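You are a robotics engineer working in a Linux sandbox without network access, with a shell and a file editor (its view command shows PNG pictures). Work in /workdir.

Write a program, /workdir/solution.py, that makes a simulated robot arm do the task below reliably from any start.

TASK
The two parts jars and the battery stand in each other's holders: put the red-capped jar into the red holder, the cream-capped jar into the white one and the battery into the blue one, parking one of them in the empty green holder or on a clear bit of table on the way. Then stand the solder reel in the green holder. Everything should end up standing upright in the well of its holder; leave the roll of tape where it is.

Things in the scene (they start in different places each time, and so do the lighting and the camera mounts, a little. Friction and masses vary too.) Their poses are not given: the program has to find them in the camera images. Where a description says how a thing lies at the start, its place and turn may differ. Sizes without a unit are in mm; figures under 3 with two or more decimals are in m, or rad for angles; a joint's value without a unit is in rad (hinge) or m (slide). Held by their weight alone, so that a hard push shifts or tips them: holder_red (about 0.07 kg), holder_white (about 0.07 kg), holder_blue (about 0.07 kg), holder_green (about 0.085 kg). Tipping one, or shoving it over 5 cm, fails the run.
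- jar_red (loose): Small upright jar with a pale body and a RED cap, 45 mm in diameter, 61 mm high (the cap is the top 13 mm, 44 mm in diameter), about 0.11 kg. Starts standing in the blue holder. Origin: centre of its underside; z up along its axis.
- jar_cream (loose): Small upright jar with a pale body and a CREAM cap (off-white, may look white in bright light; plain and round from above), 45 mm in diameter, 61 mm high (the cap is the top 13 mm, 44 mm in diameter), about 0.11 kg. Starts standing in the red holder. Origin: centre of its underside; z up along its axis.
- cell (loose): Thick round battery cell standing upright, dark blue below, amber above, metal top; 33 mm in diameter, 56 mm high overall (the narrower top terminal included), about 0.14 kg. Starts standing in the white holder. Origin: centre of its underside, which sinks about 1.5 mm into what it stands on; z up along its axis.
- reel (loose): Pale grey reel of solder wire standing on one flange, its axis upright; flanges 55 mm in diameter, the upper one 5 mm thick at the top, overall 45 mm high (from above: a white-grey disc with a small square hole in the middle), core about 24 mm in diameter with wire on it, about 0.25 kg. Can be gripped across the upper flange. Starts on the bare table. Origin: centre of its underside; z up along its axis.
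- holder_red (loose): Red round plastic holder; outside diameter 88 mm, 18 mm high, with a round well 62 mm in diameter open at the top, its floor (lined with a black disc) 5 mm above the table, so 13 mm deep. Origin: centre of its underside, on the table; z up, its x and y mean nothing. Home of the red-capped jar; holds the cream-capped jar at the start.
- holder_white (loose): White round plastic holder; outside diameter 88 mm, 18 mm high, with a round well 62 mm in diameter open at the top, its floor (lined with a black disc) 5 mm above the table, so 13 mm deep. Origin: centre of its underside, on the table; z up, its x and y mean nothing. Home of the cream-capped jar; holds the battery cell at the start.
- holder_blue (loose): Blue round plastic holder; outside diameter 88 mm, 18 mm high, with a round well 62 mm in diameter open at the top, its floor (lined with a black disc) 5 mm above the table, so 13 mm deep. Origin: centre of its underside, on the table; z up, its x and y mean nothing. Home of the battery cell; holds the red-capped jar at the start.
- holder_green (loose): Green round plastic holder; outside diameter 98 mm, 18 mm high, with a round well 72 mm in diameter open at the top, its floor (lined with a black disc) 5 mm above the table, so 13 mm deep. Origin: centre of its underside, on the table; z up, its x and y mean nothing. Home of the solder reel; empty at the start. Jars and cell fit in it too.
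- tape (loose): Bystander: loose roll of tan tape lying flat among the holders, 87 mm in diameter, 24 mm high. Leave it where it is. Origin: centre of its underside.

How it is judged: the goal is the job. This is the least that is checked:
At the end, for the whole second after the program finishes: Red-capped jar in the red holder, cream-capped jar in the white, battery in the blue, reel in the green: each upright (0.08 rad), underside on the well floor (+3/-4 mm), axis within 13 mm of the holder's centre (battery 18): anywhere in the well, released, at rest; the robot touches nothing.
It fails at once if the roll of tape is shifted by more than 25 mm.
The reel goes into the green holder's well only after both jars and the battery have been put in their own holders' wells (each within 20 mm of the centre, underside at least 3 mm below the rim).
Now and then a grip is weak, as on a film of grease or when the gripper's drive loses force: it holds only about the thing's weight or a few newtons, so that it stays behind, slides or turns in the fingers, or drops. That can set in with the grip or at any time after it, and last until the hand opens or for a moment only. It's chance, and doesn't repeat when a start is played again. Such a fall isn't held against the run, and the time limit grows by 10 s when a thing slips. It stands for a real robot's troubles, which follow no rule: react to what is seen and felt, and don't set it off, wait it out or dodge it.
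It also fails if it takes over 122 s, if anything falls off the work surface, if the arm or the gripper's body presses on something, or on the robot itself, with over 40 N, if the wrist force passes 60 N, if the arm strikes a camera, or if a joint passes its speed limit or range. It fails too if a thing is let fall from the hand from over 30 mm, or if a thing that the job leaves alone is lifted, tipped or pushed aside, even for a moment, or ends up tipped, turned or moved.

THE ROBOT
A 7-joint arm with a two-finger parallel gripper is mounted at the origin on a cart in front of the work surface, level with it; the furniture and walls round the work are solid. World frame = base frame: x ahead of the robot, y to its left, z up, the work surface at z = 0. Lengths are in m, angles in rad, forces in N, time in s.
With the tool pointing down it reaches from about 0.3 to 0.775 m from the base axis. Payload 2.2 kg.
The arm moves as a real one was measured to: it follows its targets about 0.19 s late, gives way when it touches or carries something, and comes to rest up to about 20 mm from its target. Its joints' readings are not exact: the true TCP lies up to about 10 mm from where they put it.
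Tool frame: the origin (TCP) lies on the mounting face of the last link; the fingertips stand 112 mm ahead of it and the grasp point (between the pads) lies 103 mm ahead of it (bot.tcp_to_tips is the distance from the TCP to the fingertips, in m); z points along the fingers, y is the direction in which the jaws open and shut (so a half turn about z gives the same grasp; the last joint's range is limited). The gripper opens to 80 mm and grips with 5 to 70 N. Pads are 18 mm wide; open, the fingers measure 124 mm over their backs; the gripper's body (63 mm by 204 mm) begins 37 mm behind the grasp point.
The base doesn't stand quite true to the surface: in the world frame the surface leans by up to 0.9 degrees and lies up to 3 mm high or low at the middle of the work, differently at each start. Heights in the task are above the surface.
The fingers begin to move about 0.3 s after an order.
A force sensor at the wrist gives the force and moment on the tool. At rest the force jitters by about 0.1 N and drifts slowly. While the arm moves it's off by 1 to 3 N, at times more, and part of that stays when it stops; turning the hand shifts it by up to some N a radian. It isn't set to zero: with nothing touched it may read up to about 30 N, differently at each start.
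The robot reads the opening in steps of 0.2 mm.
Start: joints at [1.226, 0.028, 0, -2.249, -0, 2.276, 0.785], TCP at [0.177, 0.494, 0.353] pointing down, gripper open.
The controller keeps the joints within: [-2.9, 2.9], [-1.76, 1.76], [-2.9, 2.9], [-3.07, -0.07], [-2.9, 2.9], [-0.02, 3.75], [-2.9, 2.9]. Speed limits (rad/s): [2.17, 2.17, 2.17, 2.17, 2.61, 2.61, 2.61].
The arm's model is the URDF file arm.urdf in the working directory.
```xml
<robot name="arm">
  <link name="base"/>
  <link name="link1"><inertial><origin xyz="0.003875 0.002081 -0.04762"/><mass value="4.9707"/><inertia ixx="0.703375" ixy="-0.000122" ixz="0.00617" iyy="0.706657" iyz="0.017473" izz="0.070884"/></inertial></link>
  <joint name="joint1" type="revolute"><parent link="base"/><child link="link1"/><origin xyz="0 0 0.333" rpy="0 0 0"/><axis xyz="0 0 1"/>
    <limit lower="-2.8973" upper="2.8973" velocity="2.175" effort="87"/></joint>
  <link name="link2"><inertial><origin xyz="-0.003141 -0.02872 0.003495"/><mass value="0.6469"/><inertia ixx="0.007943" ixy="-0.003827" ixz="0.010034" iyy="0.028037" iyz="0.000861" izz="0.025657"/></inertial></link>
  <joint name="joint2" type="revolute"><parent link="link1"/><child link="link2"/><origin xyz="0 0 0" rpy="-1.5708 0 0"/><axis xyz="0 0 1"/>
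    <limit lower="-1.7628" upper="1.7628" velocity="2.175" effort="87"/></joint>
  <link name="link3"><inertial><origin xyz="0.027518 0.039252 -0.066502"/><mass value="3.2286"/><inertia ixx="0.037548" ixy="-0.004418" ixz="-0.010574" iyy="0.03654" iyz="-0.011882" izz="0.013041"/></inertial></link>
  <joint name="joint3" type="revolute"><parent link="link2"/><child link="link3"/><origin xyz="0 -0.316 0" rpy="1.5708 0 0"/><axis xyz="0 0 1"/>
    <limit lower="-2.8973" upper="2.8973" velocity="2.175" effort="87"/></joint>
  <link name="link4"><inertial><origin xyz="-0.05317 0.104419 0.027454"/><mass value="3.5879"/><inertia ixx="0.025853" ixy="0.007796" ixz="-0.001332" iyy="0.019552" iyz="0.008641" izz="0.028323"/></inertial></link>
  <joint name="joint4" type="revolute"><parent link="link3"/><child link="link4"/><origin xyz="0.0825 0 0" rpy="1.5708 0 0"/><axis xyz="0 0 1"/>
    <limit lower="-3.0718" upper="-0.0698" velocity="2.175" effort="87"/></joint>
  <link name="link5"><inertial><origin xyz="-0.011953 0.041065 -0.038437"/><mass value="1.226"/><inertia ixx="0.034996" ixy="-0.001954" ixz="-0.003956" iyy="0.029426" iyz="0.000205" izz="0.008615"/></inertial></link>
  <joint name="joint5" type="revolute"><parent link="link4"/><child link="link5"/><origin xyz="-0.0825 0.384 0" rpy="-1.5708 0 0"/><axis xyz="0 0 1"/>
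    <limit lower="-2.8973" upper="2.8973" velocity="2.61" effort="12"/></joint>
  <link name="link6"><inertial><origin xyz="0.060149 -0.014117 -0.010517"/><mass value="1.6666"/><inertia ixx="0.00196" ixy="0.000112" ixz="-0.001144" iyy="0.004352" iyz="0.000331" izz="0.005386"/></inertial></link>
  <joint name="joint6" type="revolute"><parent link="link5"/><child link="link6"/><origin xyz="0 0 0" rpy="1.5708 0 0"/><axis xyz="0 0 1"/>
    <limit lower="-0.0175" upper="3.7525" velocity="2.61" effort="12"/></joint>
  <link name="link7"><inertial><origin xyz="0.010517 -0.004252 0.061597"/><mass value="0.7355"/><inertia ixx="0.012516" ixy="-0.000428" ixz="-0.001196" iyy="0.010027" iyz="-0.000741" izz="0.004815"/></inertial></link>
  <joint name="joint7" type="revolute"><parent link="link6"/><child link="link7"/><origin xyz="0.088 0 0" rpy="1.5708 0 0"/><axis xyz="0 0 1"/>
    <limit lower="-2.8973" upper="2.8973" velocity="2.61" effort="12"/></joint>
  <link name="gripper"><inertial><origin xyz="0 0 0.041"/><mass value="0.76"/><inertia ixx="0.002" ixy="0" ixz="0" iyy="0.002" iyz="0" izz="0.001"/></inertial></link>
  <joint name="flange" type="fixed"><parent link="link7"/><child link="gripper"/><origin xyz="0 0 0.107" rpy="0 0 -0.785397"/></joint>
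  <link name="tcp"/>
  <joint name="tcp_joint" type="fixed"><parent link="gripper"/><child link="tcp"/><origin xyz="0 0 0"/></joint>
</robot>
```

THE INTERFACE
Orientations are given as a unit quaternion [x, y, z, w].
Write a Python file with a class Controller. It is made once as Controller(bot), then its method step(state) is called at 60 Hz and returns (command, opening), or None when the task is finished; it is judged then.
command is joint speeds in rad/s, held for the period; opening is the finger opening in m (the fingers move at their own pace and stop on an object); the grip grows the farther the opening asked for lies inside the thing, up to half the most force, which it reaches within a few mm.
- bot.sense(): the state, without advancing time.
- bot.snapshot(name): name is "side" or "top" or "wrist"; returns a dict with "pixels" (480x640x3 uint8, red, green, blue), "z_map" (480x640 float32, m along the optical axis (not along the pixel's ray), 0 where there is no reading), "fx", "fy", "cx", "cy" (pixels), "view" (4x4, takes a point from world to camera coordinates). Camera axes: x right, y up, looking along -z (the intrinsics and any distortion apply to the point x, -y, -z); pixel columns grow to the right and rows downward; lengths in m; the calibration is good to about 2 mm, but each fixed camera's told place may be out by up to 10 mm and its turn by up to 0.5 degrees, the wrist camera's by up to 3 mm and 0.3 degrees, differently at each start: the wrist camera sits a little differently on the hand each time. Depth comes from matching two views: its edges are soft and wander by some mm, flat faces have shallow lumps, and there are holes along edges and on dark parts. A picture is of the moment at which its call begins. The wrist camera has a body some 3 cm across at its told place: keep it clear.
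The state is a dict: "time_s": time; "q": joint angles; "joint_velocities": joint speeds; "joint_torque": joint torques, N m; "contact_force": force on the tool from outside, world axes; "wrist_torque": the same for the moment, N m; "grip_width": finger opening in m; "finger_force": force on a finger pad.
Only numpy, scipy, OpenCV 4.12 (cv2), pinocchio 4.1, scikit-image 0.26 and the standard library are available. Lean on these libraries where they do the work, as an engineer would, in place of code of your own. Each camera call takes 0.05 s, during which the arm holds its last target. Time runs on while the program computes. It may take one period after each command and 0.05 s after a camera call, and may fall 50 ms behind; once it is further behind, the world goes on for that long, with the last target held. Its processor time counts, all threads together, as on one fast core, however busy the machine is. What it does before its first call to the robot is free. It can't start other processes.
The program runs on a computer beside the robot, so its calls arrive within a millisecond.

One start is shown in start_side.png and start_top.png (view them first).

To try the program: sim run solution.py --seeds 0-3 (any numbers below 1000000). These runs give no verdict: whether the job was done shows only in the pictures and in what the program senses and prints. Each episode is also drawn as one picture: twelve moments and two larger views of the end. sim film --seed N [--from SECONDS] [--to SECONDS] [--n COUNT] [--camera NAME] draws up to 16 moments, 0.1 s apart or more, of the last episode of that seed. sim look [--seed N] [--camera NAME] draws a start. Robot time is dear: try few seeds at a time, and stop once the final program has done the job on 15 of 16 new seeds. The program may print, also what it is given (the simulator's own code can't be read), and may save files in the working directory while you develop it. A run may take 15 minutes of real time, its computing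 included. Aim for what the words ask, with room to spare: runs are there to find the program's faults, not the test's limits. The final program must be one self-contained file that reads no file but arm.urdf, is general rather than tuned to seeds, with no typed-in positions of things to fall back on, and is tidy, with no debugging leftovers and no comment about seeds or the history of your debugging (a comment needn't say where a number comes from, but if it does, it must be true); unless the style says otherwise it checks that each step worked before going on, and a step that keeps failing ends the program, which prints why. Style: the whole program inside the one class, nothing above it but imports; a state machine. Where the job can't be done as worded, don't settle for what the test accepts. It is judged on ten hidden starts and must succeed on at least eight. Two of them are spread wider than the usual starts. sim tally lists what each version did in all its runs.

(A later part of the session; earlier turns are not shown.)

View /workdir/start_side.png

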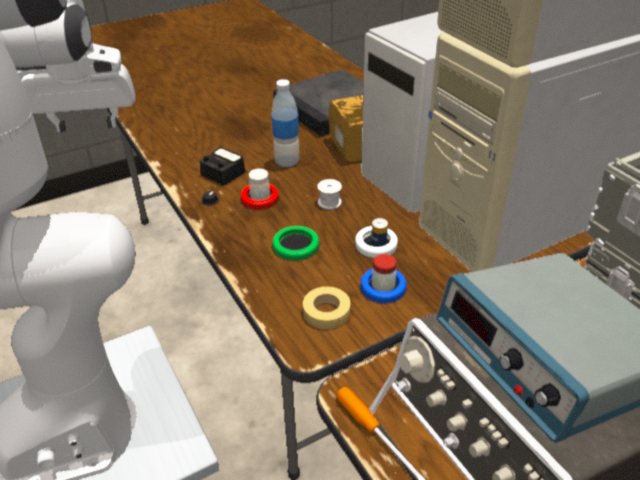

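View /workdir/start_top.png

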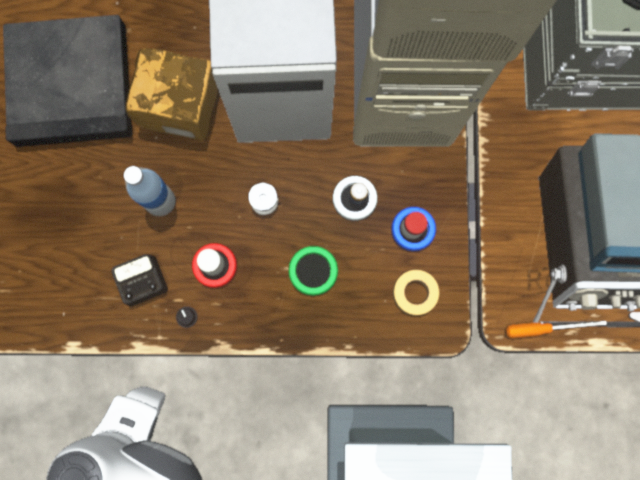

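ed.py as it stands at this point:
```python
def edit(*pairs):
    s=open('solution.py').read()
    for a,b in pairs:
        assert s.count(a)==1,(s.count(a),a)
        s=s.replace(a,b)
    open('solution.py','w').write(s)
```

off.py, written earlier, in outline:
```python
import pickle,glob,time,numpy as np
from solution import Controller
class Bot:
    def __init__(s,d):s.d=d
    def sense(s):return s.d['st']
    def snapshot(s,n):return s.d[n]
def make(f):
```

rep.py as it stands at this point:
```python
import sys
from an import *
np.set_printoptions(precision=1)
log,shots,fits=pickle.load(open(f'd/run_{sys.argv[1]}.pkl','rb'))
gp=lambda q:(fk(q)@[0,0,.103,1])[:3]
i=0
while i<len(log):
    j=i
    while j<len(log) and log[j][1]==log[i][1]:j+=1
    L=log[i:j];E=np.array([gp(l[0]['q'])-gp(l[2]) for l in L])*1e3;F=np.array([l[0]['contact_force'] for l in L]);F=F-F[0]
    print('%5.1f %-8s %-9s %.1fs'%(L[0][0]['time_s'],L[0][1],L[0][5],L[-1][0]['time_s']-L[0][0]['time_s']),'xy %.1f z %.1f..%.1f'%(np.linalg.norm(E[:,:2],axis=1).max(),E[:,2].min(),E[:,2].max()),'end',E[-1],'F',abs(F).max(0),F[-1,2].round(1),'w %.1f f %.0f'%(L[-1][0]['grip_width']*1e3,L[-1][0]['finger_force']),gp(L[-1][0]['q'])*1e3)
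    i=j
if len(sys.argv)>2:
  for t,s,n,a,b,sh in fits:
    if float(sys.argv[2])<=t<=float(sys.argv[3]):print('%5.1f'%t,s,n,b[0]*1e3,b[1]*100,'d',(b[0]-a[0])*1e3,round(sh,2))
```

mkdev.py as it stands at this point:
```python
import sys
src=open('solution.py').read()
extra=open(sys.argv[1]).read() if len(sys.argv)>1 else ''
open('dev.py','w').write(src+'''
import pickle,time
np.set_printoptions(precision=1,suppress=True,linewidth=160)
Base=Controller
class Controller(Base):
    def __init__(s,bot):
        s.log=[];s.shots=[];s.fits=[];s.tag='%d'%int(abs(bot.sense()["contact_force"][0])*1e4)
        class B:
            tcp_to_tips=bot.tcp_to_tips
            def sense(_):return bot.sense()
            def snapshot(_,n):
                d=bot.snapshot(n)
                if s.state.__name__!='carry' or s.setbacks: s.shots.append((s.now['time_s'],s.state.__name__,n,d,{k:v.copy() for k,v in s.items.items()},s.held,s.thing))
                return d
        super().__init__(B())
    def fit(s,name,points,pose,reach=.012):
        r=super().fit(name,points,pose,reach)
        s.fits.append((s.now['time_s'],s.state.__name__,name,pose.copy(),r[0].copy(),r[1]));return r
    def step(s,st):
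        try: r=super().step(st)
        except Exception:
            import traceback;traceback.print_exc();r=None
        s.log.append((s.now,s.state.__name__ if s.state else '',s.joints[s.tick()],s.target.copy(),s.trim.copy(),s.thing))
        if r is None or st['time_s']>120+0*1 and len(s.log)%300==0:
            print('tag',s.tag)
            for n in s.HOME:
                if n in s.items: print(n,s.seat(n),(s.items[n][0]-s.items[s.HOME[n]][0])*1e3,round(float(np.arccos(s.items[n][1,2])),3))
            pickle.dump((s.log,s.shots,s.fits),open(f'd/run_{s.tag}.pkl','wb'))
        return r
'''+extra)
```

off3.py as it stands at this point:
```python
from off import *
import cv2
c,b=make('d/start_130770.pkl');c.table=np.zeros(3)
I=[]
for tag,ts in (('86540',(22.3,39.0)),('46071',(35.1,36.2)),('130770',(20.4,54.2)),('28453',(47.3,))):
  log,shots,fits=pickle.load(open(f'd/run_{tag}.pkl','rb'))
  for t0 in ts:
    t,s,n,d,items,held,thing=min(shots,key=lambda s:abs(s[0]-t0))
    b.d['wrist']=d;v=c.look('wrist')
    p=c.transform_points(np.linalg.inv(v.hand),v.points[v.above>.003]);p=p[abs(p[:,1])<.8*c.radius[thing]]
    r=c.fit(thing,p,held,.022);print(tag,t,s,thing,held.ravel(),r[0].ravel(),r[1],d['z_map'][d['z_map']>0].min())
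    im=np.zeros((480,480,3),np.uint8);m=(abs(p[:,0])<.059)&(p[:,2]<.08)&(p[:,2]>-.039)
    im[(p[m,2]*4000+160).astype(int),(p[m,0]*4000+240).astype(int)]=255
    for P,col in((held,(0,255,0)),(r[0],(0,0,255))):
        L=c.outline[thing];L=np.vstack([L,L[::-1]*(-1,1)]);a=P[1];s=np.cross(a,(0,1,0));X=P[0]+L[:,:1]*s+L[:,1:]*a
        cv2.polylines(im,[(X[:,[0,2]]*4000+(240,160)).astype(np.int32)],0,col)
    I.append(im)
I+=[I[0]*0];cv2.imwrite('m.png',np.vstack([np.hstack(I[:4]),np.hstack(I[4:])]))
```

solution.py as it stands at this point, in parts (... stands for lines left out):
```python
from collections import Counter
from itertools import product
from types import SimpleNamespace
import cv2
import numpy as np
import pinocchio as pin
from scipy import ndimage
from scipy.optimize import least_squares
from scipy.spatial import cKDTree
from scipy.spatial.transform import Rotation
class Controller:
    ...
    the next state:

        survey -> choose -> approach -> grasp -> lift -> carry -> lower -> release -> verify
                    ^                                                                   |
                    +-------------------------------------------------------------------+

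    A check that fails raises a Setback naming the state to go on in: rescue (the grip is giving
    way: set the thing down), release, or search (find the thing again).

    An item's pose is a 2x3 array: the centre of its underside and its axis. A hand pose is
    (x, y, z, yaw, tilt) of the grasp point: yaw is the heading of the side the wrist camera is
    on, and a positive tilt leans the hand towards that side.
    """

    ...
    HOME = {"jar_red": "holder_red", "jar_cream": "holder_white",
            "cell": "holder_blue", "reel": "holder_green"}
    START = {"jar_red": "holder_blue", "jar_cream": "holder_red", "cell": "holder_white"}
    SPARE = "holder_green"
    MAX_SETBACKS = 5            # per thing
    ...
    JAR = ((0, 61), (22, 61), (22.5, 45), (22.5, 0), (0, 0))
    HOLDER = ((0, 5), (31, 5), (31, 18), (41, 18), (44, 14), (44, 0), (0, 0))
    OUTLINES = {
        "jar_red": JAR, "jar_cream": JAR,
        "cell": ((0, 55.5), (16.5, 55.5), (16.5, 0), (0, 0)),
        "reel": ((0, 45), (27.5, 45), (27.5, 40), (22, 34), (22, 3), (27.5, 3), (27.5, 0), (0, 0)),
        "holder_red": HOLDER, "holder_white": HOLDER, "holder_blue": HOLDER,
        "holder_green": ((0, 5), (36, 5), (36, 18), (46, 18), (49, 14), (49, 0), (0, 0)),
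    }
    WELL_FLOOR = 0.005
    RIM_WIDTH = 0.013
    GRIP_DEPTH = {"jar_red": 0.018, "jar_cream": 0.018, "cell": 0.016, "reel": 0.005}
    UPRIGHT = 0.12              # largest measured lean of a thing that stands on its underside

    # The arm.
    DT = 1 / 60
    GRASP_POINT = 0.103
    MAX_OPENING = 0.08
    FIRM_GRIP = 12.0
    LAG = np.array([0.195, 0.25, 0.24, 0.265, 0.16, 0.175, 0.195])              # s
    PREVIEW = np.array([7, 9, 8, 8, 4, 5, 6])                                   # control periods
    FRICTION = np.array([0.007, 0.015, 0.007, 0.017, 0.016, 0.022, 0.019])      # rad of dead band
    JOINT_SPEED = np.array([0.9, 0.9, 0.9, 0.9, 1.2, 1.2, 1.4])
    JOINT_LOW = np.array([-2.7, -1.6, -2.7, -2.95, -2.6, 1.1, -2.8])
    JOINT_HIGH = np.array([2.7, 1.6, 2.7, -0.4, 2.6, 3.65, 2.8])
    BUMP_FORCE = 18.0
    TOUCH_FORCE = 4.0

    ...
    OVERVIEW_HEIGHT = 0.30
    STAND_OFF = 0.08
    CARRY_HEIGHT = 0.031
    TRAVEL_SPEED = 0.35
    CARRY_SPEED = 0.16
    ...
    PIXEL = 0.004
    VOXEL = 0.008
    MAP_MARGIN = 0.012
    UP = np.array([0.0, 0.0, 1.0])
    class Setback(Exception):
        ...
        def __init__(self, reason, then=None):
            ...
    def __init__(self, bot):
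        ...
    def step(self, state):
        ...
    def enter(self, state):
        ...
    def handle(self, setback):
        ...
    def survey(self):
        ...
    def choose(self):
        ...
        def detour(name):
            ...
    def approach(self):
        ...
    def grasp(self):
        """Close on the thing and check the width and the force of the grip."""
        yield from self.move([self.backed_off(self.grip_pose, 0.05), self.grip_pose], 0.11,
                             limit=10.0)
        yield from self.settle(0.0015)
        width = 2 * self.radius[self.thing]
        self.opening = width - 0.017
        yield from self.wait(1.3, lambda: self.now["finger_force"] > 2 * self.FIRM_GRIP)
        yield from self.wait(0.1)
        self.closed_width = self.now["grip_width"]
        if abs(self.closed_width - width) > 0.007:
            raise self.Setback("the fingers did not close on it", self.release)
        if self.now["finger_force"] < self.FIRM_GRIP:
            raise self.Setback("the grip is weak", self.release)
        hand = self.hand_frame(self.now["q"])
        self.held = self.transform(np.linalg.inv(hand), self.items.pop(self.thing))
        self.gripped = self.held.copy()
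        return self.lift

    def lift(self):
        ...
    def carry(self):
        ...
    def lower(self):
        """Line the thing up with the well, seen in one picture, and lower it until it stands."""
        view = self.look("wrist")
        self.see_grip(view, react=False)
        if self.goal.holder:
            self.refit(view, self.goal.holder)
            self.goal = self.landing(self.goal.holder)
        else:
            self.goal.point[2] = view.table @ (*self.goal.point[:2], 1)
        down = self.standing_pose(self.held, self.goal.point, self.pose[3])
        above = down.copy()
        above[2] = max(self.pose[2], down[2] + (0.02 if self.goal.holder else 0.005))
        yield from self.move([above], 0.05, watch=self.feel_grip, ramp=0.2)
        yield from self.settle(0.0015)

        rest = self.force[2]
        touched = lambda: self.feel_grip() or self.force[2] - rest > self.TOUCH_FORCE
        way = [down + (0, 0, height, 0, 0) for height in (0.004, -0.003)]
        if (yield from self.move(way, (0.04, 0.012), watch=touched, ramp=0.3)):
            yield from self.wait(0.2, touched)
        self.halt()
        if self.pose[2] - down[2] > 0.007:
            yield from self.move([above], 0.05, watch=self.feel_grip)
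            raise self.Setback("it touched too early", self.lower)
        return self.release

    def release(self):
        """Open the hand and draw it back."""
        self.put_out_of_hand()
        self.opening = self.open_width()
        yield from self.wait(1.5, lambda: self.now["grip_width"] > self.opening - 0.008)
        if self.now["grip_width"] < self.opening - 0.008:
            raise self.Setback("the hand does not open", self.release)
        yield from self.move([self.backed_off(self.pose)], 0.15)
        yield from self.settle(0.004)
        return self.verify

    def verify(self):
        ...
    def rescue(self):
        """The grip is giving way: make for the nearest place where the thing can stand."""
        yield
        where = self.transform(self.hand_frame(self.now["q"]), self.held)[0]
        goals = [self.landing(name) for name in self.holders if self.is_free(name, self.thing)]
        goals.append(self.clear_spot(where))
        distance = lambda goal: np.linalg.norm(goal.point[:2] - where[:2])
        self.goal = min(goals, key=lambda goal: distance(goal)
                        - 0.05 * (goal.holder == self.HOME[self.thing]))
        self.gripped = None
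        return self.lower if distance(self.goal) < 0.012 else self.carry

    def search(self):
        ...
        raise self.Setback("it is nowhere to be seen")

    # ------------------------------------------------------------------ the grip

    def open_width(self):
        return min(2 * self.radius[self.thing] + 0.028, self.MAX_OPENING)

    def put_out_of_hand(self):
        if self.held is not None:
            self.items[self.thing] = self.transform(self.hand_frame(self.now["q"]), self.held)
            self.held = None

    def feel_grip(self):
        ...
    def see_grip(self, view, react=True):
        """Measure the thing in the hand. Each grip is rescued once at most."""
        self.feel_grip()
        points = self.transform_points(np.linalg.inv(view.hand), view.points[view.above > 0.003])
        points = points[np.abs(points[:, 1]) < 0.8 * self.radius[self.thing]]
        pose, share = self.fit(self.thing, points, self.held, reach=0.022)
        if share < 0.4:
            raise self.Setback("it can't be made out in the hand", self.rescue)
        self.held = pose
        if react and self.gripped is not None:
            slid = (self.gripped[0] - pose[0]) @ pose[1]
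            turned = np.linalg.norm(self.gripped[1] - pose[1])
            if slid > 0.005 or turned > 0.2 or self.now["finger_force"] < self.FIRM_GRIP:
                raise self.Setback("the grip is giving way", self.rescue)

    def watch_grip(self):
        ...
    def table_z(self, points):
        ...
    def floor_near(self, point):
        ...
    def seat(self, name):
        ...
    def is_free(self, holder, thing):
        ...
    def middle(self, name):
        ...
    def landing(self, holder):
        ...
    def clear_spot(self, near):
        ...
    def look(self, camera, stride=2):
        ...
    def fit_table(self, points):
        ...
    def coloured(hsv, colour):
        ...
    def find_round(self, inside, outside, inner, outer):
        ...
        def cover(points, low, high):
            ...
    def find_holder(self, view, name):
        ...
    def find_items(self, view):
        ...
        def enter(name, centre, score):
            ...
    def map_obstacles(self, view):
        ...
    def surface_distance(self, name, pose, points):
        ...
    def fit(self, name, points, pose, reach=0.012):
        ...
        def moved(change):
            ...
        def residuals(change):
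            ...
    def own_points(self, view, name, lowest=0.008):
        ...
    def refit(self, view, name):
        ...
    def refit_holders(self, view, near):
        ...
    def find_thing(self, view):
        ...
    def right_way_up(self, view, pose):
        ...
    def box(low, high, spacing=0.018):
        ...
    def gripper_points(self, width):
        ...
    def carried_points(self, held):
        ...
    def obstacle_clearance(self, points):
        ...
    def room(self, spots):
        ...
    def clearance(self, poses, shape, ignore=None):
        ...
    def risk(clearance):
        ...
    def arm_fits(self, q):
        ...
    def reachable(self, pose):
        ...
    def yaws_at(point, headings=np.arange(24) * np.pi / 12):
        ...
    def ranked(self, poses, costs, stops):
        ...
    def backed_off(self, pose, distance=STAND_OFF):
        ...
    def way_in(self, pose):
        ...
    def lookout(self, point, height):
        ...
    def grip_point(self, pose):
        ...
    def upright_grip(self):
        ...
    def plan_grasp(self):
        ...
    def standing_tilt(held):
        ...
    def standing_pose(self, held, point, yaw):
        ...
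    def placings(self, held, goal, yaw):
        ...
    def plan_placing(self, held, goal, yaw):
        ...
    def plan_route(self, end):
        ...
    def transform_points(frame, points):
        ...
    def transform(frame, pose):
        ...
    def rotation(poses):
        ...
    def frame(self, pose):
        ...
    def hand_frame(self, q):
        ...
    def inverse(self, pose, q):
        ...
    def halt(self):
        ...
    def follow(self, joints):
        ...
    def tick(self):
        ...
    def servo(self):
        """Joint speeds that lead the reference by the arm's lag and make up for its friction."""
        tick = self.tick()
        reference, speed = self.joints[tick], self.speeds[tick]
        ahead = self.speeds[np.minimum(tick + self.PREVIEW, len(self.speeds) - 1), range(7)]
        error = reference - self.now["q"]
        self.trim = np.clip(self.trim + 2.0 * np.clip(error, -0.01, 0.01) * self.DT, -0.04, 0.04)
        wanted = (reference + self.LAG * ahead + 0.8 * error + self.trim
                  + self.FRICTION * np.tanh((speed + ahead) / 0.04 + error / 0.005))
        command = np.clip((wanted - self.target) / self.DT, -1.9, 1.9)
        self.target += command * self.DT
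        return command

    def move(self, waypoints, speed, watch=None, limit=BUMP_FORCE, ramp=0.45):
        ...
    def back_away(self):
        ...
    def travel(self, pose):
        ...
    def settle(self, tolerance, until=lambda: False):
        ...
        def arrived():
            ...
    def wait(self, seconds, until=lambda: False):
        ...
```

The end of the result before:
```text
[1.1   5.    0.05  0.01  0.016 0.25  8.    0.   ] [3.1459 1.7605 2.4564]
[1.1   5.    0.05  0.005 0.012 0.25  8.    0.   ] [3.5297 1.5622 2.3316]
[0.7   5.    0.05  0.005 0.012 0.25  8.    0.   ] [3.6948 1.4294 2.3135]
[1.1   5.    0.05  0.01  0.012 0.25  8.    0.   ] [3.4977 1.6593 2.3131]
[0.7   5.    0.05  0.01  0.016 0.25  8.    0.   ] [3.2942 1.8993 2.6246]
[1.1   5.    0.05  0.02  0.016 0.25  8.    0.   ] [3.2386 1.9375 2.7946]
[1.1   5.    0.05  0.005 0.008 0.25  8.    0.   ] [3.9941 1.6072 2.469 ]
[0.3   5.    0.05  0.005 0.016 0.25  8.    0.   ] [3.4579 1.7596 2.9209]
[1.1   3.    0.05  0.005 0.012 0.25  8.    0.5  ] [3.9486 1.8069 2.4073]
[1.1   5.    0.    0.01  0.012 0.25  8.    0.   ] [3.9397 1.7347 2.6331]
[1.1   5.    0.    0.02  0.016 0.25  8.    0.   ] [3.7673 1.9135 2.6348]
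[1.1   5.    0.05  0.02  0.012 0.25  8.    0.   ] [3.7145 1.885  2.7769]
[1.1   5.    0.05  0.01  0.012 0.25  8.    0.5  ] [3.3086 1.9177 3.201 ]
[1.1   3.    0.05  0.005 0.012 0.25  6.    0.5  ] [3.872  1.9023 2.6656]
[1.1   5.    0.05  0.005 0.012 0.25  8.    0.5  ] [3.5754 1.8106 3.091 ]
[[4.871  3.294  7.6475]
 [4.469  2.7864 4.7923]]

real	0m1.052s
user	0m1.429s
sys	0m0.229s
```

```bash
cd /workdir; python - <<'E'
from ed import edit
edit(("np.array([7, 9, 8, 8, 4, 5, 6])  ","np.array([7, 8, 8, 8, 4, 6, 6])  "),
("[0.007, 0.015, 0.007, 0.017, 0.016, 0.022, 0.019]","[0.007, 0.013, 0.006, 0.014, 0.015, 0.020, 0.018]"),
("""        self.trim = np.clip(self.trim + 2.0 * np.clip(error, -0.01, 0.01) * self.DT, -0.04, 0.04)
        wanted = (reference + self.LAG * ahead + 0.8 * error + self.trim
                  + self.FRICTION * np.tanh((speed + ahead) / 0.04 + error / 0.005))
""","""        self.trim = np.clip(self.trim + 3.5 * np.clip(error, -0.01, 0.01) * self.DT, -0.04, 0.04)
        drive = np.clip(np.tanh((speed + ahead) / 0.04) + error / 0.015, -1, 1)
        wanted = (reference + self.LAG * ahead + self.FRICTION * drive + self.trim
                  + 0.7 * error + 0.04 * (speed - self.now["joint_velocities"]))
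"""),
('"reel": 0.005}','"reel": 0.0035}'),
('"jar_red": 0.018, "jar_cream": 0.018, "cell": 0.016','"jar_red": 0.017, "jar_cream": 0.017, "cell": 0.015'),
("""        yield from self.settle(0.0015)
        width""","""        yield from self.settle(0.002)
        width"""),
("""        yield from self.settle(0.0015)

""","""        yield from self.settle(0.002)

"""),
("""        points = self.transform_points(np.linalg.inv(view.hand), view.points[view.above > 0.003])
        points = points[np.abs(points[:, 1]) < 0.8 * self.radius[self.thing]]
        pose, share = self.fit(self.thing, points, self.held, reach=0.022)
        if share < 0.4:
            raise self.Setback("it can't be made out in the hand", self.rescue)
        self.held = pose
        if react and self.gripped is not None:
            slid = (self.gripped[0] - pose[0]) @ pose[1]
            turned = np.linalg.norm(self.gripped[1] - pose[1])
            if slid > 0.005 or turned > 0.2 or self.now["finger_force"] < self.FIRM_GRIP:
                raise self.Setback("the grip is giving way", self.rescue)
""","""        points = self.transform_points(np.linalg.inv(view.hand), view.points[view.above > 0.026])
        points = points[np.abs(points[:, 1]) < 0.75 * self.radius[self.thing]]
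        for turn, slide in product((0, 0.5, -0.5, 1.0, -1.0), (0, 0.015)):
            guess = Rotation.from_euler("y", turn).apply(self.held)
            guess[0] -= slide * guess[1]
            pose, share = self.fit(self.thing, points, guess, reach=0.016)
            if share > 0.8:
                self.held = pose
                break
        if not react or self.gripped is None:
            return
        if share <= 0.8:
            raise self.Setback("it can't be made out in the hand", self.rescue)
        slid = (self.gripped[0] - pose[0]) @ pose[1]
        turned = np.linalg.norm(self.gripped[1] - pose[1])
        force = self.now["finger_force"]
        if slid > 0.005 or turned > 0.2 or force < self.FIRM_GRIP:
            raise self.Setback(f"the grip is giving way (slid {slid * 1000:.0f} mm, "
                               f"turned {turned:.2f} rad, {force:.0f} N)", self.rescue)
"""),
("""            raise self.Setback("the fingers did not close on it", self.release)""","""            raise self.Setback("the fingers did not close on it", self.let_go)"""),
("""            raise self.Setback("the grip is weak", self.release)""","""            raise self.Setback("the grip is weak", self.let_go)"""),
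('''        """Open the hand and draw it back."""
        self.put_out_of_hand()
        self.opening = self.open_width()
        yield from self.wait(1.5, lambda: self.now["grip_width"] > self.opening - 0.008)
        if self.now["grip_width"] < self.opening - 0.008:
            raise self.Setback("the hand does not open", self.release)
        yield from self.move([self.backed_off(self.pose)], 0.15)
        yield from self.settle(0.004)
        return self.verify
''','''        """Leave the thing where it has been set down."""
        yield from self.open_and_withdraw()
        return self.verify

    def let_go(self):
        """Give up a bad grip, to try afresh."""
        yield from self.open_and_withdraw()
        return self.choose
'''),
('''    def put_out_of_hand(self):''','''    def open_and_withdraw(self):
        self.put_out_of_hand()
        self.opening = self.open_width()
        is_open = lambda: self.now["grip_width"] > self.opening - 0.008
        yield from self.wait(1.5, is_open)
        if not is_open():
            raise self.Setback("the hand does not open", self.state)
        yield from self.move([self.backed_off(self.pose)], 0.15)
        yield from self.settle(0.004)

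    def put_out_of_hand(self):'''),
("way: set the thing down), release, or search","way: set the thing down), let_go, or search"),
)
s=open('mkdev.py').read()
s=s.replace("if s.state.__name__!='carry' or s.setbacks: s.shots","s.shots")
s=s.replace("pickle.dump((s.log,s.shots,s.fits),open(f'd/run_{s.tag}.pkl','wb'))","""pickle.dump((s.log,[],s.fits),open(f'd/run_{s.tag}.pkl','wb'))
            for i in range(0,len(s.shots),20):pickle.dump(s.shots[i:i+20],open(f'd/shot_{s.tag}_{i:03d}.pkl','wb'))""")
s=s.replace("or st['time_s']>120+0*1 and len(s.log)%300==0:","or st['time_s']>121.5 and not s.__dict__.setdefault('dumped',0):\n            s.dumped=1")
s=s.replace("            print('tag',s.tag)","            print('tag',s.tag,'shots',len(s.shots))")
open('mkdev.py','w').write(s)
s=open('sh.py').read()
s=s.replace("I=[]\n","shots=shots or sum([pickle.load(open(f,'rb')) for f in sorted(glob.glob(f'd/shot_{sys.argv[1]}_*'))],[])\nI=[]\n");open('sh.py','w').write(s)
E
cat > off3.py <<'E'
from off import *
c,b=make('d/start_130770.pkl');c.table=np.zeros(3);c.closed_width=0
for tag in ('86540','46071','130770','28453','71547','37495'):
  log,shots,fits=pickle.load(open(f'd/run_{tag}.pkl','rb'))
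  for t,s,n,d,items,held,thing in shots:
    if held is None:continue
    b.d['wrist']=d;c.thing=thing
    if s=='lift':g=held.copy();c.held=held
    v=c.look('wrist',4 if s=='carry' else 2);k=[];f=c.fit;c.fit=lambda *a,**kw:(k.append(f(*a,**kw)),k[-1])[1]
    c.see_grip(v,False);del c.fit
    print(tag,round(t,1),s,thing,len(k),round(k[-1][1],2),'slid %.1f turn %.2f'%((g[0]-c.held[0])@c.held[1]*1e3,np.linalg.norm(g[1]-c.held[1])),c.held[0]*1e3)
E
python off3.py; df -h . | tail -1
```

```text
86540 8.7 lift jar_cream 1 1.0 slid -3.3 turn 0.01 [ 2.6492 -0.3102 43.3423]
86540 11.3 lower jar_cream 1 1.0 slid -3.2 turn 0.01 [ 2.757  -0.1116 43.4625]
86540 22.3 lift jar_red 1 1.0 slid -4.7 turn 0.03 [-8.3232  0.1689 38.8099]
86540 25.6 lower jar_red 1 1.0 slid -4.8 turn 0.03 [-8.3279 -0.033  38.7682]
86540 27.9 lower jar_red 1 1.0 slid -4.8 turn 0.03 [-8.3179 -0.0992 38.7163]
86540 39.0 lift cell 1 1.0 slid -4.4 turn 0.04 [-5.2617  0.9454 35.39  ]
86540 39.1 lower cell 1 1.0 slid -5.3 turn 0.04 [-5.2519  1.0823 34.454 ]
86540 49.3 lift cell 1 1.0 slid -2.6 turn 0.03 [-5.6063  1.1181 35.6959]
86540 49.3 lower cell 1 1.0 slid -2.6 turn 0.03 [-5.4986  1.1048 35.7466]
86540 59.5 lift cell 1 1.0 slid -1.4 turn 0.04 [-6.2722  1.1515 36.2129]
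86540 59.6 lower cell 1 1.0 slid -1.5 turn 0.04 [-6.2754  1.0551 36.1148]
86540 69.7 lift cell 1 1.0 slid -2.4 turn 0.03 [-5.3832  1.1333 35.7724]
86540 69.8 lower cell 1 1.0 slid -3.7 turn 0.04 [-5.4215  1.1267 34.4655]
46071 9.5 lift jar_cream 1 1.0 slid -1.5 turn 0.02 [-1.5851 -0.6323 45.3221]
46071 11.4 lower jar_cream 1 1.0 slid -1.5 turn 0.02 [-1.5552 -0.4031 45.3015]
46071 22.0 lift jar_red 1 1.0 slid -6.9 turn 0.01 [-1.3828 -0.7982 39.0214]
46071 24.3 lower jar_red 1 1.0 slid -7.0 turn 0.01 [-1.3754 -0.7756 38.9516]
46071 35.1 lift cell 1 1.0 slid -3.2 turn 0.03 [-7.2101 -0.6671 37.6831]
46071 36.2 carry cell 1 1.0 slid -2.9 turn 0.03 [-7.1664 -0.6136 37.9392]
46071 36.7 carry cell 1 1.0 slid -3.1 turn 0.03 [-7.2578 -0.7823 37.7585]
46071 37.6 lower cell 1 1.0 slid -3.1 turn 0.03 [-7.2636 -0.5711 37.7512]
46071 47.7 lift cell 1 1.0 slid -0.1 turn 0.03 [-9.4377 -0.8251 39.1297]
46071 48.3 carry cell 1 1.0 slid -0.2 turn 0.03 [-9.3661 -0.8226 38.997 ]
46071 48.9 carry cell 1 1.0 slid -0.2 turn 0.03 [-9.3594 -0.8333 38.9971]
46071 49.3 carry cell 1 1.0 slid -0.3 turn 0.03 [-9.4099 -0.9816 38.8684]
46071 50.2 lower cell 1 1.0 slid -0.6 turn 0.03 [-9.3697 -0.8716 38.6056]
46071 59.9 lift cell 1 1.0 slid 0.2 turn 0.02 [-9.872  -0.9433 39.2122]
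46071 60.5 carry cell 1 1.0 slid 0.2 turn 0.02 [-9.8733 -0.7267 39.2154]
46071 61.0 carry cell 1 1.0 slid 0.2 turn 0.01 [-9.8157 -1.144  39.2094]
130770 8.7 lift jar_red 1 1.0 slid -0.0 turn 0.01 [ 2.4446 -0.018  42.3215]
130770 10.8 lower jar_red 1 1.0 slid 0.0 turn 0.01 [ 2.5388  0.046  42.3829]
130770 20.4 lift cell 1 1.0 slid 0.5 turn 0.01 [ 2.1607  0.1368 39.2592]
130770 22.7 lower cell 1 1.0 slid 0.5 turn 0.01 [ 2.1949  0.1534 39.2729]
130770 31.3 lift jar_cream 1 1.0 slid 0.1 turn 0.01 [ 2.7823 -0.5859 43.1248]
130770 34.3 lower jar_cream 1 1.0 slid 0.0 turn 0.01 [ 2.7837 -0.4509 43.0646]
130770 44.3 lift jar_red 1 1.0 slid 0.1 turn 0.01 [ 2.8968 -0.3517 42.5812]
130770 46.9 lower jar_red 1 1.0 slid 0.2 turn 0.01 [ 2.9021 -0.1185 42.614 ]
130770 54.2 lift reel 1 0.98 slid 0.2 turn 0.00 [ 9.3775 -0.1824 38.6668]
130770 56.3 lower reel 1 0.97 slid 0.2 turn 0.00 [ 9.4024 -0.3165 38.6694]
28453 8.8 lift jar_cream 1 1.0 slid -1.4 turn 0.01 [ 3.6892  1.4684 44.2292]
28453 11.9 lower jar_cream 1 1.0 slid -1.4 turn 0.01 [ 3.6666  1.4559 44.2885]
28453 22.7 lift jar_red 1 1.0 slid -6.3 turn 0.01 [-1.8279  1.1574 39.5543]
28453 25.2 lower jar_red 1 1.0 slid -6.4 turn 0.02 [-1.9138  1.1091 39.5401]
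28453 34.5 lift cell 1 1.0 slid -0.0 turn 0.01 [ 0.1261  1.6765 39.463 ]
28453 37.6 lower cell 1 1.0 slid 0.1 turn 0.01 [ 0.1362  1.5476 39.5504]
28453 47.2 lift jar_cream 1 1.0 slid -4.1 turn 0.01 [-5.3506  1.6387 37.768 ]
28453 48.3 carry jar_cream 1 1.0 slid -7.3 turn 0.01 [-5.312   1.6423 34.6458]
28453 48.8 carry jar_cream 1 1.0 slid -9.2 turn 0.01 [-5.2526  1.6068 32.6702]
28453 49.7 lower jar_cream 1 1.0 slid -8.9 turn 0.01 [-5.207   1.5436 33.0529]
28453 60.8 lift jar_cream 1 1.0 slid -5.4 turn 0.02 [-5.2759  1.2551 36.7411]
28453 61.4 carry jar_cream 1 1.0 slid -7.3 turn 0.02 [-5.2815  1.2949 34.8119]
28453 61.9 carry jar_cream 1 1.0 slid -7.2 turn 0.02 [-5.2392  1.393  34.875 ]
28453 63.2 lower jar_cream 1 1.0 slid -5.7 turn 0.02 [-5.2884  1.5093 36.3644]
28453 73.1 lift jar_cream 1 1.0 slid -1.0 turn 0.01 [-4.7806  1.6811 39.7402]
71547 8.2 lift jar_cream 1 1.0 slid 0.4 turn 0.01 [ 4.2155 -0.0351 45.4743]
71547 12.3 lower jar_cream 1 1.0 slid 0.4 turn 0.01 [ 4.2748 -0.0042 45.4433]
71547 22.5 lift jar_red 1 1.0 slid 0.3 turn 0.04 [ 1.9446  0.6718 43.4673]
71547 24.6 lower jar_red 1 1.0 slid 0.2 turn 0.04 [ 1.8649  0.3789 43.408 ]
71547 36.1 lift cell 1 1.0 slid -2.3 turn 0.03 [-6.4306 -0.1299 37.9015]
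71547 36.1 lower cell 1 1.0 slid -2.4 turn 0.02 [-6.5553 -0.4667 37.7768]
71547 45.5 lift cell 1 1.0 slid -2.8 turn 0.01 [-0.3903  0.2816 39.5999]
71547 46.0 carry cell 1 1.0 slid -2.8 turn 0.01 [-0.3409  0.2142 39.5798]
71547 46.5 carry cell 1 1.0 slid -2.8 turn 0.01 [-0.3896  0.3415 39.6672]
71547 47.0 carry cell 1 1.0 slid -2.8 turn 0.01 [-0.3342  0.2469 39.6631]
71547 47.4 carry cell 1 1.0 slid -2.7 turn 0.01 [-0.3621  0.1157 39.7016]
71547 47.9 carry cell 1 1.0 slid -2.7 turn 0.01 [-0.3906  0.0761 39.7053]
71547 48.8 lower cell 1 1.0 slid -2.8 turn 0.01 [-0.3864  0.1625 39.651 ]
71547 51.0 lower cell 1 1.0 slid -2.8 turn 0.01 [-0.3629  0.1929 39.6488]
71547 60.9 lift jar_cream 1 1.0 slid -2.0 turn 0.01 [ 2.7026  0.2293 43.6265]
71547 61.5 carry jar_cream 1 1.0 slid -1.9 turn 0.01 [ 2.7438 -0.003  43.6741]
71547 61.9 carry jar_cream 1 1.0 slid -2.0 turn 0.01 [ 2.6999  0.0777 43.6165]
37495 8.9 lift jar_red 1 1.0 slid 0.6 turn 0.01 [ 1.5101 -1.7035 43.8614]
37495 11.1 lower jar_red 1 1.0 slid 0.5 turn 0.01 [ 1.4557 -1.8483 43.753 ]
37495 22.5 lift cell 1 1.0 slid -2.3 turn 0.04 [-6.1337 -1.897  36.7844]
37495 26.5 lower cell 1 1.0 slid -2.2 turn 0.04 [-6.1129 -1.9004 36.9748]
37495 37.1 lift jar_cream 1 1.0 slid 0.5 turn 0.01 [ 1.9805 -2.1592 43.5323]
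37495 39.4 lower jar_cream 1 1.0 slid 0.5 turn 0.02 [ 2.0486 -1.9084 43.4972]
37495 50.9 lift jar_red 1 1.0 slid -4.7 turn 0.02 [-1.8099 -1.9673 40.161 ]
37495 53.9 lower jar_red 1 1.0 slid -4.7 turn 0.02 [-1.7792 -1.8009 40.1794]
37495 72.6 lift reel 1 0.97 slid -3.7 turn 0.02 [-2.3604 -1.4528 38.9895]
37495 73.2 carry reel 1 0.97 slid -3.7 turn 0.01 [-2.3615 -1.5697 38.9701]
37495 73.7 carry reel 1 0.97 slid -3.6 turn 0.01 [-2.3488 -1.5056 39.0083]
37495 74.1 carry reel 1 0.97 slid -3.6 turn 0.01 [-2.3188 -1.4602 39.026 ]
37495 74.6 carry reel 1 0.97 slid -3.6 turn 0.01 [-2.2627 -1.5841 39.0563]
37495 75.1 carry reel 1 0.97 slid -3.6 turn 0.01 [-2.3081 -1.5927 39.0457]
37495 75.5 carry reel 1 0.97 slid -3.6 turn 0.01 [-2.3755 -1.5743 38.9907]
/dev/vda        252G  3.1G   79G   4% /
```

```bash
cd /workdir; python - <<'E'
from ed import edit
edit(("""            if share > 0.8:
                self.held = pose
                break
        if not react or self.gripped is None:
            return
        if share <= 0.8:
            raise self.Setback("it can't be made out in the hand", self.rescue)
        slid = (self.gripped[0] - pose[0]) @ pose[1]
        turned = np.linalg.norm(self.gripped[1] - pose[1])
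        force = self.now["finger_force"]
        if slid > 0.005 or turned > 0.2 or force < self.FIRM_GRIP:
""","""            if share > 0.8:
                break
        else:
            if react and not self.rescued:
                raise self.Setback("it can't be made out in the hand", self.rescue)
            return
        # With its top out of view the fit is free to creep upwards, but things only slide down.
        slid = self.gripped[0] @ self.gripped[1] - pose[0] @ pose[1]
        pose[0] += min(slid, 0) * pose[1]
        self.held = pose
        turned = np.linalg.norm(self.gripped[1] - pose[1])
        force = self.now["finger_force"]
        if react and not self.rescued and (slid > 0.005 or turned > 0.2 or force < self.FIRM_GRIP):
"""),
("        self.gripped = self.held.copy()\n","        self.gripped, self.rescued = self.held.copy(), False\n"),
("        self.gripped = None\n","        self.rescued = True\n"))
E
rm d/run_{86540,46071,28453,71547,37495}.pkl; python mkdev.py; sim run dev.py --seeds 11-12; python rep.py 86540; python rep.py 46071
```

```text
seed 11: ran (61.64 s, 0.99 s of it while the program computed)
  peaks (forces smoothed over 0.04 s; joint_speed as a share of its limit): {'wrist_N': 4.49, 'joint_speed': 0.54}
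  printed:
    Done after 60.2 s: everything stands in its holder.
    tag 86540 shots 47
    jar_red holder_red [ 1.2 -0.9  4.7] 0.015
    jar_cream holder_white [ 1.4 -0.4  4.6] 0.019
    cell holder_blue [ 0.2 -0.6  5.2] 0.029
    reel holder_green [ 0.6 -0.7  5.1] 0.026
seed 12: ran (57.68 s, 0.82 s of it while the program computed)
  peaks (forces smoothed over 0.04 s; joint_speed as a share of its limit): {'wrist_N': 3.47, 'joint_speed': 0.54}
  printed:
    Done after 56.2 s: everything stands in its holder.
    tag 46071 shots 41
    jar_red holder_red [ 0.7 -0.7  4.7] 0.032
    jar_cream holder_white [ 0.6 -0.6  4.7] 0.026
    cell holder_blue [-0.4 -0.5  5.2] 0.03
    reel holder_green [ 0.4 -0.8  5.1] 0.031
seed 11 drawn, picture: /workdir/pics/film_13_11.png
seed 12 drawn, picture: /workdir/pics/film_13_12.png
2 run
  0.1 survey   None      3.2s xy 2.7 z -4.8..5.3 end [0.2 1.3 0.3] F [4.3 2.2 2.2] 0.5 w 79.9 f 0 [480.6 230.9 300.3]
  3.3 choose   None      0.0s xy 2.0 z 0.8..0.8 end [0.3 1.9 0.8] F [0. 0. 0.] 0.0 w 79.9 f 0 [480.7 231.5 300.8]
  3.5 approach jar_cream 1.3s xy 2.8 z -2.5..2.6 end [1.1 1.2 2.6] F [2.5 1.8 3.2] 0.4 w 73.0 f 0 [562.8 262.8 131.4]
  4.8 grasp    jar_cream 2.0s xy 4.7 z -7.0..4.8 end [1.2 0.7 0.3] F [1.  1.5 1.6] -0.2 w 44.2 f 35 [559.7 262.4  47.9]
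  6.9 lift     jar_cream 0.9s xy 1.9 z -2.2..0.7 end [-0.5  0.3  0.7] F [0.9 0.8 2.2] -0.2 w 44.2 f 35 [558.  262.   75.3]
  7.8 carry    jar_cream 2.0s xy 4.8 z -5.1..2.4 end [ 3.  -0.3  0.6] F [1.1 2.5 2. ] 1.2 w 44.2 f 35 [550.5 446.5  75.3]
  9.9 lower    jar_cream 2.5s xy 3.9 z -0.7..4.1 end [-0.3 -0.9  2.5] F [1.6 0.9 3.8] 3.2 w 44.2 f 35 [542.9 447.5  47.5]
 12.4 release  jar_cream 1.6s xy 5.6 z -1.1..3.1 end [ 0.2  0.9 -1.1] F [1.3 1.1 3.9] -2.2 w 73.0 f 0 [544.1 448.7 126.4]
 14.1 verify   jar_cream 0.0s xy 0.9 z -1.0..-1.0 end [ 0.3  0.9 -1. ] F [0. 0. 0.] 0.0 w 73.0 f 0 [544.2 448.7 126.5]
 14.2 choose   jar_cream 0.0s xy 0.9 z -0.9..-0.9 end [ 0.3  0.9 -0.9] F [0. 0. 0.] 0.0 w 73.0 f 0 [544.2 448.7 126.6]
 14.2 approach jar_red   2.1s xy 6.0 z -4.0..2.3 end [-2.3  1.6 -1.1] F [2.  3.4 1.3] 0.2 w 73.0 f 0 [653.8  43.8 130.5]
 16.4 grasp    jar_red   2.0s xy 6.5 z -7.7..3.5 end [1.5 0.4 0.5] F [1.9 1.2 1.7] -0.9 w 44.2 f 35 [655.3  41.2  50.1]
 18.4 lift     jar_red   0.9s xy 1.7 z -2.3..0.5 end [-0.4  0.   0.2] F [1.1 0.5 1.4] -0.4 w 44.2 f 35 [653.5  40.9  77.1]
 19.4 carry    jar_red   2.6s xy 7.3 z -5.2..5.9 end [-0.4 -2.1  0.7] F [1.6 1.8 1.9] -0.4 w 44.2 f 35 [560.8 255.   75.3]
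 22.0 lower    jar_red   2.1s xy 2.4 z -0.9..2.5 end [-0.2 -0.3  2.5] F [1.4 1.1 7.7] 3.3 w 44.2 f 35 [560.4 257.1  48.2]
 24.1 release  jar_red   1.6s xy 5.8 z -1.6..2.1 end [-0.1  0.4 -1. ] F [1.2 1.1 4.2] -2.0 w 73.0 f 0 [561.  257.5 127.2]
 25.8 verify   jar_red   0.0s xy 0.4 z -0.9..-0.9 end [-0.   0.4 -0.9] F [0. 0. 0.] 0.0 w 73.0 f 0 [561.  257.5 127.3]
 25.8 choose   jar_red   0.0s xy 0.4 z -0.9..-0.9 end [-0.   0.4 -0.9] F [0. 0. 0.] 0.0 w 73.0 f 0 [561.  257.5 127.3]
 25.8 approach cell      1.3s xy 3.8 z -3.2..3.0 end [-0.7 -1.9  0.2] F [2.3 2.7 2.2] -0.5 w 61.0 f 0 [416.3 373.6 122.4]
 27.2 grasp    cell      2.0s xy 2.8 z -2.6..2.9 end [ 1.1  0.7 -0.1] F [1.4 1.9 1.3] -0.3 w 32.4 f 35 [414.5 378.   42.9]
 29.2 lift     cell      0.9s xy 1.4 z -3.0..0.7 end [-0.2 -0.5  0.7] F [1.3 0.9 2.6] -1.1 w 32.4 f 35 [413.2 376.8  69.7]
 30.1 carry    cell      4.1s xy 7.3 z -3.7..7.9 end [0.4 2.5 1.1] F [2. 2. 3.] -0.1 w 32.4 f 35 [655.6  38.7  73.9]
 34.3 lower    cell      1.9s xy 2.5 z -0.3..2.8 end [-0.7 -0.   2.8] F [ 4.1  0.6 10. ] 3.8 w 32.4 f 35 [653.4  36.3  46.8]
 36.2 release  cell      1.6s xy 5.1 z -0.7..2.6 end [ 0.5  0.1 -0.5] F [2.3 0.9 4.4] -2.9 w 61.0 f 0 [655.2  36.4 126.2]
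 37.8 verify   cell      0.0s xy 0.5 z -0.5..-0.5 end [ 0.5  0.1 -0.5] F [0. 0. 0.] 0.0 w 61.0 f 0 [655.2  36.4 126.2]
 37.9 choose   cell      0.0s xy 0.4 z -0.6..-0.6 end [ 0.4  0.  -0.6] F [0. 0. 0.] 0.0 w 61.0 f 0 [655.2  36.3 126.2]
 37.9 approach jar_cream 2.2s xy 6.6 z -7.0..5.3 end [ 2.3 -0.8  0.3] F [2.2 2.7 1.9] 0.0 w 73.0 f 0 [544.  446.7 127.6]
 40.2 grasp    jar_cream 2.0s xy 3.7 z -5.7..2.2 end [0.4 0.4 0.9] F [1.1 0.9 1.4] 0.2 w 44.4 f 35 [542.4 446.9  48.1]
 42.2 lift     jar_cream 0.9s xy 2.4 z -3.1..0.9 end [ 0.5  0.7 -0.8] F [0.8 1.  2.1] -1.3 w 44.4 f 35 [542.5 447.2  74.1]
 43.2 carry    jar_cream 1.6s xy 5.1 z -5.2..3.6 end [-1.3 -1.5  0.8] F [1.7 1.1 1.7] -0.4 w 44.4 f 35 [412.2 373.8  73.9]
 44.9 lower    jar_cream 2.1s xy 2.7 z -0.4..2.5 end [ 0.  -0.4  2.4] F [0.7 0.8 3.5] 3.3 w 44.4 f 35 [412.8 374.8  46.4]
 47.0 release  jar_cream 1.6s xy 5.8 z -2.3..1.6 end [-1.   0.7 -0.8] F [1.3 1.9 4.6] -2.4 w 73.0 f 0 [413.1 375.6 125.6]
 48.6 verify   jar_cream 0.0s xy 1.2 z -0.8..-0.8 end [-0.9  0.7 -0.8] F [0. 0. 0.] 0.0 w 73.0 f 0 [413.2 375.6 125.7]
 48.7 choose   jar_cream 0.0s xy 1.2 z -0.7..-0.7 end [-0.9  0.8 -0.7] F [0. 0. 0.] 0.0 w 73.0 f 0 [413.2 375.6 125.7]
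 48.7 approach reel      1.5s xy 4.3 z -3.8..2.0 end [-1.4  0.8 -0.1] F [1.7 2.2 1.4] -0.4 w 79.9 f 0 [462.7 124.1 119.5]
 50.2 grasp    reel      2.0s xy 5.7 z -2.6..3.5 end [ 1.2  0.3 -0.5] F [1.6 0.8 1.8] 1.2 w 51.7 f 35 [461.6 123.8  39.2]
 52.2 lift     reel      0.9s xy 2.1 z -4.6..0.7 end [-1.1 -0.5  0.7] F [0.9 1.  4.9] -3.0 w 51.5 f 35 [459.3 123.1  70. ]
 53.2 carry    reel      3.0s xy 7.0 z -7.9..2.7 end [ 2.  -0.9 -0.9] F [2.  1.9 2.4] 0.5 w 51.5 f 35 [546.3 446.3  69.8]
 56.3 lower    reel      2.1s xy 2.1 z -1.6..2.8 end [-0.3 -0.5  2.7] F [1.2 1.1 6.8] 4.3 w 51.5 f 35 [542.3 447.8  44.7]
 58.5 release  reel      1.6s xy 5.6 z -0.6..3.4 end [ 0.5  0.7 -0.6] F [1.3 1.8 2.7] -1.5 w 79.9 f 0 [544.4 448.9 124.1]
 60.1 verify   reel      0.0s xy 0.9 z -0.5..-0.5 end [ 0.5  0.7 -0.5] F [0. 0. 0.] 0.0 w 79.9 f 0 [544.4 448.9 124.1]
 60.2 choose   reel      0.0s xy 0.9 z -0.5..-0.5 end [ 0.5  0.7 -0.5] F [0. 0. 0.] 0.0 w 79.9 f 0 [544.4 448.9 124.2]
 60.2          reel      0.0s xy 0.9 z -0.5..-0.5 end [ 0.5  0.7 -0.5] F [0. 0. 0.] 0.0 w 79.9 f 0 [544.4 448.9 124.1]
  0.1 survey   None      3.1s xy 2.7 z -4.7..5.3 end [0.1 1.2 0.1] F [3.2 2.1 2.3] 0.5 w 79.9 f 0 [479.8 221.6 300.1]
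  3.3 choose   None      0.0s xy 1.9 z 0.7..0.7 end [0.4 1.9 0.7] F [0. 0. 0.] 0.0 w 79.9 f 0 [480.1 222.3 300.7]
  3.5 approach jar_cream 1.3s xy 3.6 z -3.6..3.3 end [0.8 1.  3.1] F [1.8 2.2 3.1] -0.2 w 73.0 f 0 [528.3 275.9 136.5]
  4.8 grasp    jar_cream 2.0s xy 3.8 z -6.3..4.9 end [1.3 0.5 0.1] F [1.3 0.9 1.2] 0.0 w 44.2 f 35 [525.6 276.9  53.3]
  6.8 lift     jar_cream 0.9s xy 2.0 z -2.5..0.9 end [ 0.1 -0.   0.9] F [1.4 0.6 2.1] -1.1 w 44.2 f 35 [524.4 276.4  81.1]
  7.8 carry    jar_cream 1.8s xy 5.5 z -3.3..2.1 end [0.4 1.6 0.3] F [1.7 2.2 1.2] 0.5 w 44.2 f 35 [558.1 124.1  82.6]
  9.6 lower    jar_cream 2.2s xy 2.0 z -1.5..2.7 end [-0.5 -0.1  2.6] F [2.1 1.4 5.8] 3.9 w 44.2 f 35 [553.8 123.6  54.5]
 11.8 release  jar_cream 1.6s xy 5.3 z -2.0..1.8 end [ 0.2  0.3 -0.6] F [2.2 0.9 5. ] -3.6 w 73.0 f 0 [555.2 123.9 133.9]
 13.4 verify   jar_cream 0.0s xy 0.3 z -0.6..-0.6 end [ 0.2  0.3 -0.6] F [0. 0. 0.] 0.0 w 73.0 f 0 [555.2 123.9 133.9]
 13.5 choose   jar_cream 0.0s xy 0.2 z -0.6..-0.6 end [ 0.2  0.2 -0.6] F [0. 0. 0.] 0.0 w 73.0 f 0 [555.2 123.8 133.9]
 13.5 approach jar_red   1.8s xy 6.6 z -6.4..2.9 end [2.6 0.1 0.9] F [3.2 2.8 1.8] 0.8 w 73.0 f 0 [534.9 436.4 132.2]
 15.4 grasp    jar_red   2.0s xy 5.1 z -7.4..3.4 end [0.9 0.5 0.7] F [1.5 1.2 1.8] 0.4 w 44.2 f 35 [529.2 438.7  53.3]
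 17.4 lift     jar_red   0.9s xy 2.0 z -2.9..0.7 end [ 0.2  0.1 -0.4] F [1.4 0.9 3.1] -1.7 w 44.2 f 35 [528.5 438.4  79.8]
 18.3 carry    jar_red   1.7s xy 4.5 z -4.5..2.1 end [-1.9 -0.1 -0.7] F [1.5 2.4 1. ] 0.2 w 44.2 f 35 [524.8 279.4  79.3]
 20.1 lower    jar_red   2.1s xy 2.8 z -0.7..2.5 end [-0.5 -0.3  2.4] F [1.3 1.4 5. ] 3.6 w 44.2 f 35 [525.1 279.2  53.6]
 22.2 release  jar_red   1.6s xy 5.4 z -1.4..2.1 end [ 0.2  0.5 -0.6] F [1.7 1.8 3.5] -2.8 w 73.0 f 0 [526.7 279.6 133. ]
 23.9 verify   jar_red   0.0s xy 0.5 z -0.6..-0.6 end [ 0.2  0.5 -0.6] F [0. 0. 0.] 0.0 w 73.0 f 0 [526.7 279.6 133. ]
 23.9 choose   jar_red   0.0s xy 0.5 z -0.6..-0.6 end [ 0.2  0.4 -0.6] F [0. 0. 0.] 0.0 w 73.0 f 0 [526.7 279.5 133. ]
 24.0 approach cell      1.5s xy 3.6 z -3.8..2.1 end [-1.2  1.8 -0.1] F [1.7 2.3 2.2] 0.2 w 61.0 f 0 [501.2   9.  132.9]
 25.5 grasp    cell      2.0s xy 5.2 z -2.9..3.4 end [ 1.4  0.2 -0.2] F [1.6 0.9 1.7] 1.4 w 32.4 f 35 [501.7   7.6  51.2]
 27.6 lift     cell      0.9s xy 1.5 z -3.3..1.0 end [-0.5 -0.1  1. ] F [0.5 1.2 3.7] -2.3 w 32.4 f 35 [499.8   7.4  78.6]
 28.5 carry    cell      4.3s xy 6.9 z -8.0..3.8 end [ 0.4  0.5 -1.2] F [2.  2.1 2.3] -0.2 w 32.4 f 35 [529.3 439.2  74.2]
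 32.9 lower    cell      1.9s xy 2.0 z -1.7..3.2 end [-0.6 -0.5  3.2] F [1.8 2.2 7.9] 4.7 w 32.4 f 35 [527.2 438.8  50. ]
 34.9 release  cell      1.6s xy 4.9 z -0.7..2.9 end [ 0.5  0.7 -0.7] F [2.2 1.6 4.1] -2.5 w 61.0 f 0 [529.6 439.4 129.3]
 36.5 verify   cell      0.0s xy 0.9 z -0.7..-0.7 end [ 0.5  0.7 -0.7] F [0. 0. 0.] 0.0 w 61.0 f 0 [529.6 439.4 129.3]
 36.6 choose   cell      0.0s xy 0.8 z -0.8..-0.8 end [ 0.5  0.6 -0.8] F [0. 0. 0.] 0.0 w 61.0 f 0 [529.5 439.4 129.2]
 36.6 approach jar_cream 1.6s xy 4.8 z -4.7..1.6 end [-1.4  2.1  0.3] F [2.1 2.7 1.5] -0.3 w 73.0 f 0 [550.7 125.1 134.7]
 38.3 grasp    jar_cream 2.0s xy 3.2 z -1.2..2.2 end [ 0.8  0.4 -0.2] F [1.  1.3 1.2] -0.2 w 44.2 f 35 [553.1 123.4  54.3]
 40.3 lift     jar_cream 0.9s xy 1.4 z -2.0..0.6 end [-0.2 -0.   0.6] F [0.7 0.5 2. ] -0.8 w 44.2 f 35 [552.1 123.   81.8]
 41.3 carry    jar_cream 1.4s xy 2.9 z -2.4..1.7 end [-1.   0.5  0. ] F [1.7 1.3 1.9] -0.1 w 44.2 f 35 [508.    5.8  80.9]
 42.7 lower    jar_cream 2.1s xy 1.7 z -0.8..2.5 end [-0.5  0.   2.4] F [1.3 0.8 5.4] 4.5 w 44.2 f 35 [508.    5.8  54.2]
 44.8 release  jar_cream 1.6s xy 5.6 z -2.5..1.1 end [-0.2 -0.  -0.4] F [2.7 1.4 4.8] -2.6 w 73.0 f 0 [508.8   5.8 133.9]
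 46.4 verify   jar_cream 0.0s xy 0.2 z -0.4..-0.4 end [-0.2 -0.  -0.4] F [0. 0. 0.] 0.0 w 73.0 f 0 [508.8   5.8 133.8]
 46.5 choose   jar_cream 0.0s xy 0.3 z -0.4..-0.4 end [-0.3 -0.  -0.4] F [0. 0. 0.] 0.0 w 73.0 f 0 [508.7   5.8 133.8]
 46.5 approach reel      1.3s xy 2.9 z -2.7..1.4 end [ 0.2 -0.5  1.4] F [2.1 2.5 2.3] -0.3 w 79.9 f 0 [448.  195.2 126.3]
 47.9 grasp    reel      2.0s xy 4.8 z -3.3..2.9 end [ 1.2  0.2 -0.3] F [1.3 1.2 1.6] 0.8 w 51.5 f 35 [445.4 199.2  44.8]
 49.9 lift     reel      0.9s xy 1.6 z -4.3..0.5 end [-1.  -0.6  0.5] F [1.  0.8 4.3] -2.9 w 51.5 f 35 [443.2 198.4  76.4]
 50.9 carry    reel      1.6s xy 5.5 z -4.2..4.0 end [2.2 2.1 0.7] F [1.6 2.  1.4] -0.4 w 51.5 f 35 [557.3 124.5  78.7]
 52.6 lower    reel      1.8s xy 2.3 z -0.9..2.9 end [-0.7 -0.1  2.9] F [2.2 0.8 5.2] 4.5 w 51.5 f 35 [553.3 123.2  52. ]
 54.5 release  reel      1.6s xy 5.0 z -0.0..2.1 end [ 0.1  0.5 -0. ] F [2.7 1.  3.2] -2.4 w 79.9 f 0 [555.1 123.7 131.9]
 56.1 verify   reel      0.0s xy 0.5 z -0.1..-0.1 end [ 0.   0.5 -0.1] F [0. 0. 0.] 0.0 w 79.9 f 0 [555.1 123.6 131.9]
 56.2 choose   reel      0.0s xy 0.4 z -0.3..-0.3 end [-0.2  0.3 -0.3] F [0. 0. 0.] 0.0 w 79.9 f 0 [554.8 123.5 131.6]
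 56.2          reel      0.0s xy 0.5 z -0.4..-0.4 end [-0.3  0.3 -0.4] F [0. 0. 0.] 0.0 w 79.9 f 0 [554.7 123.5 131.6]
```

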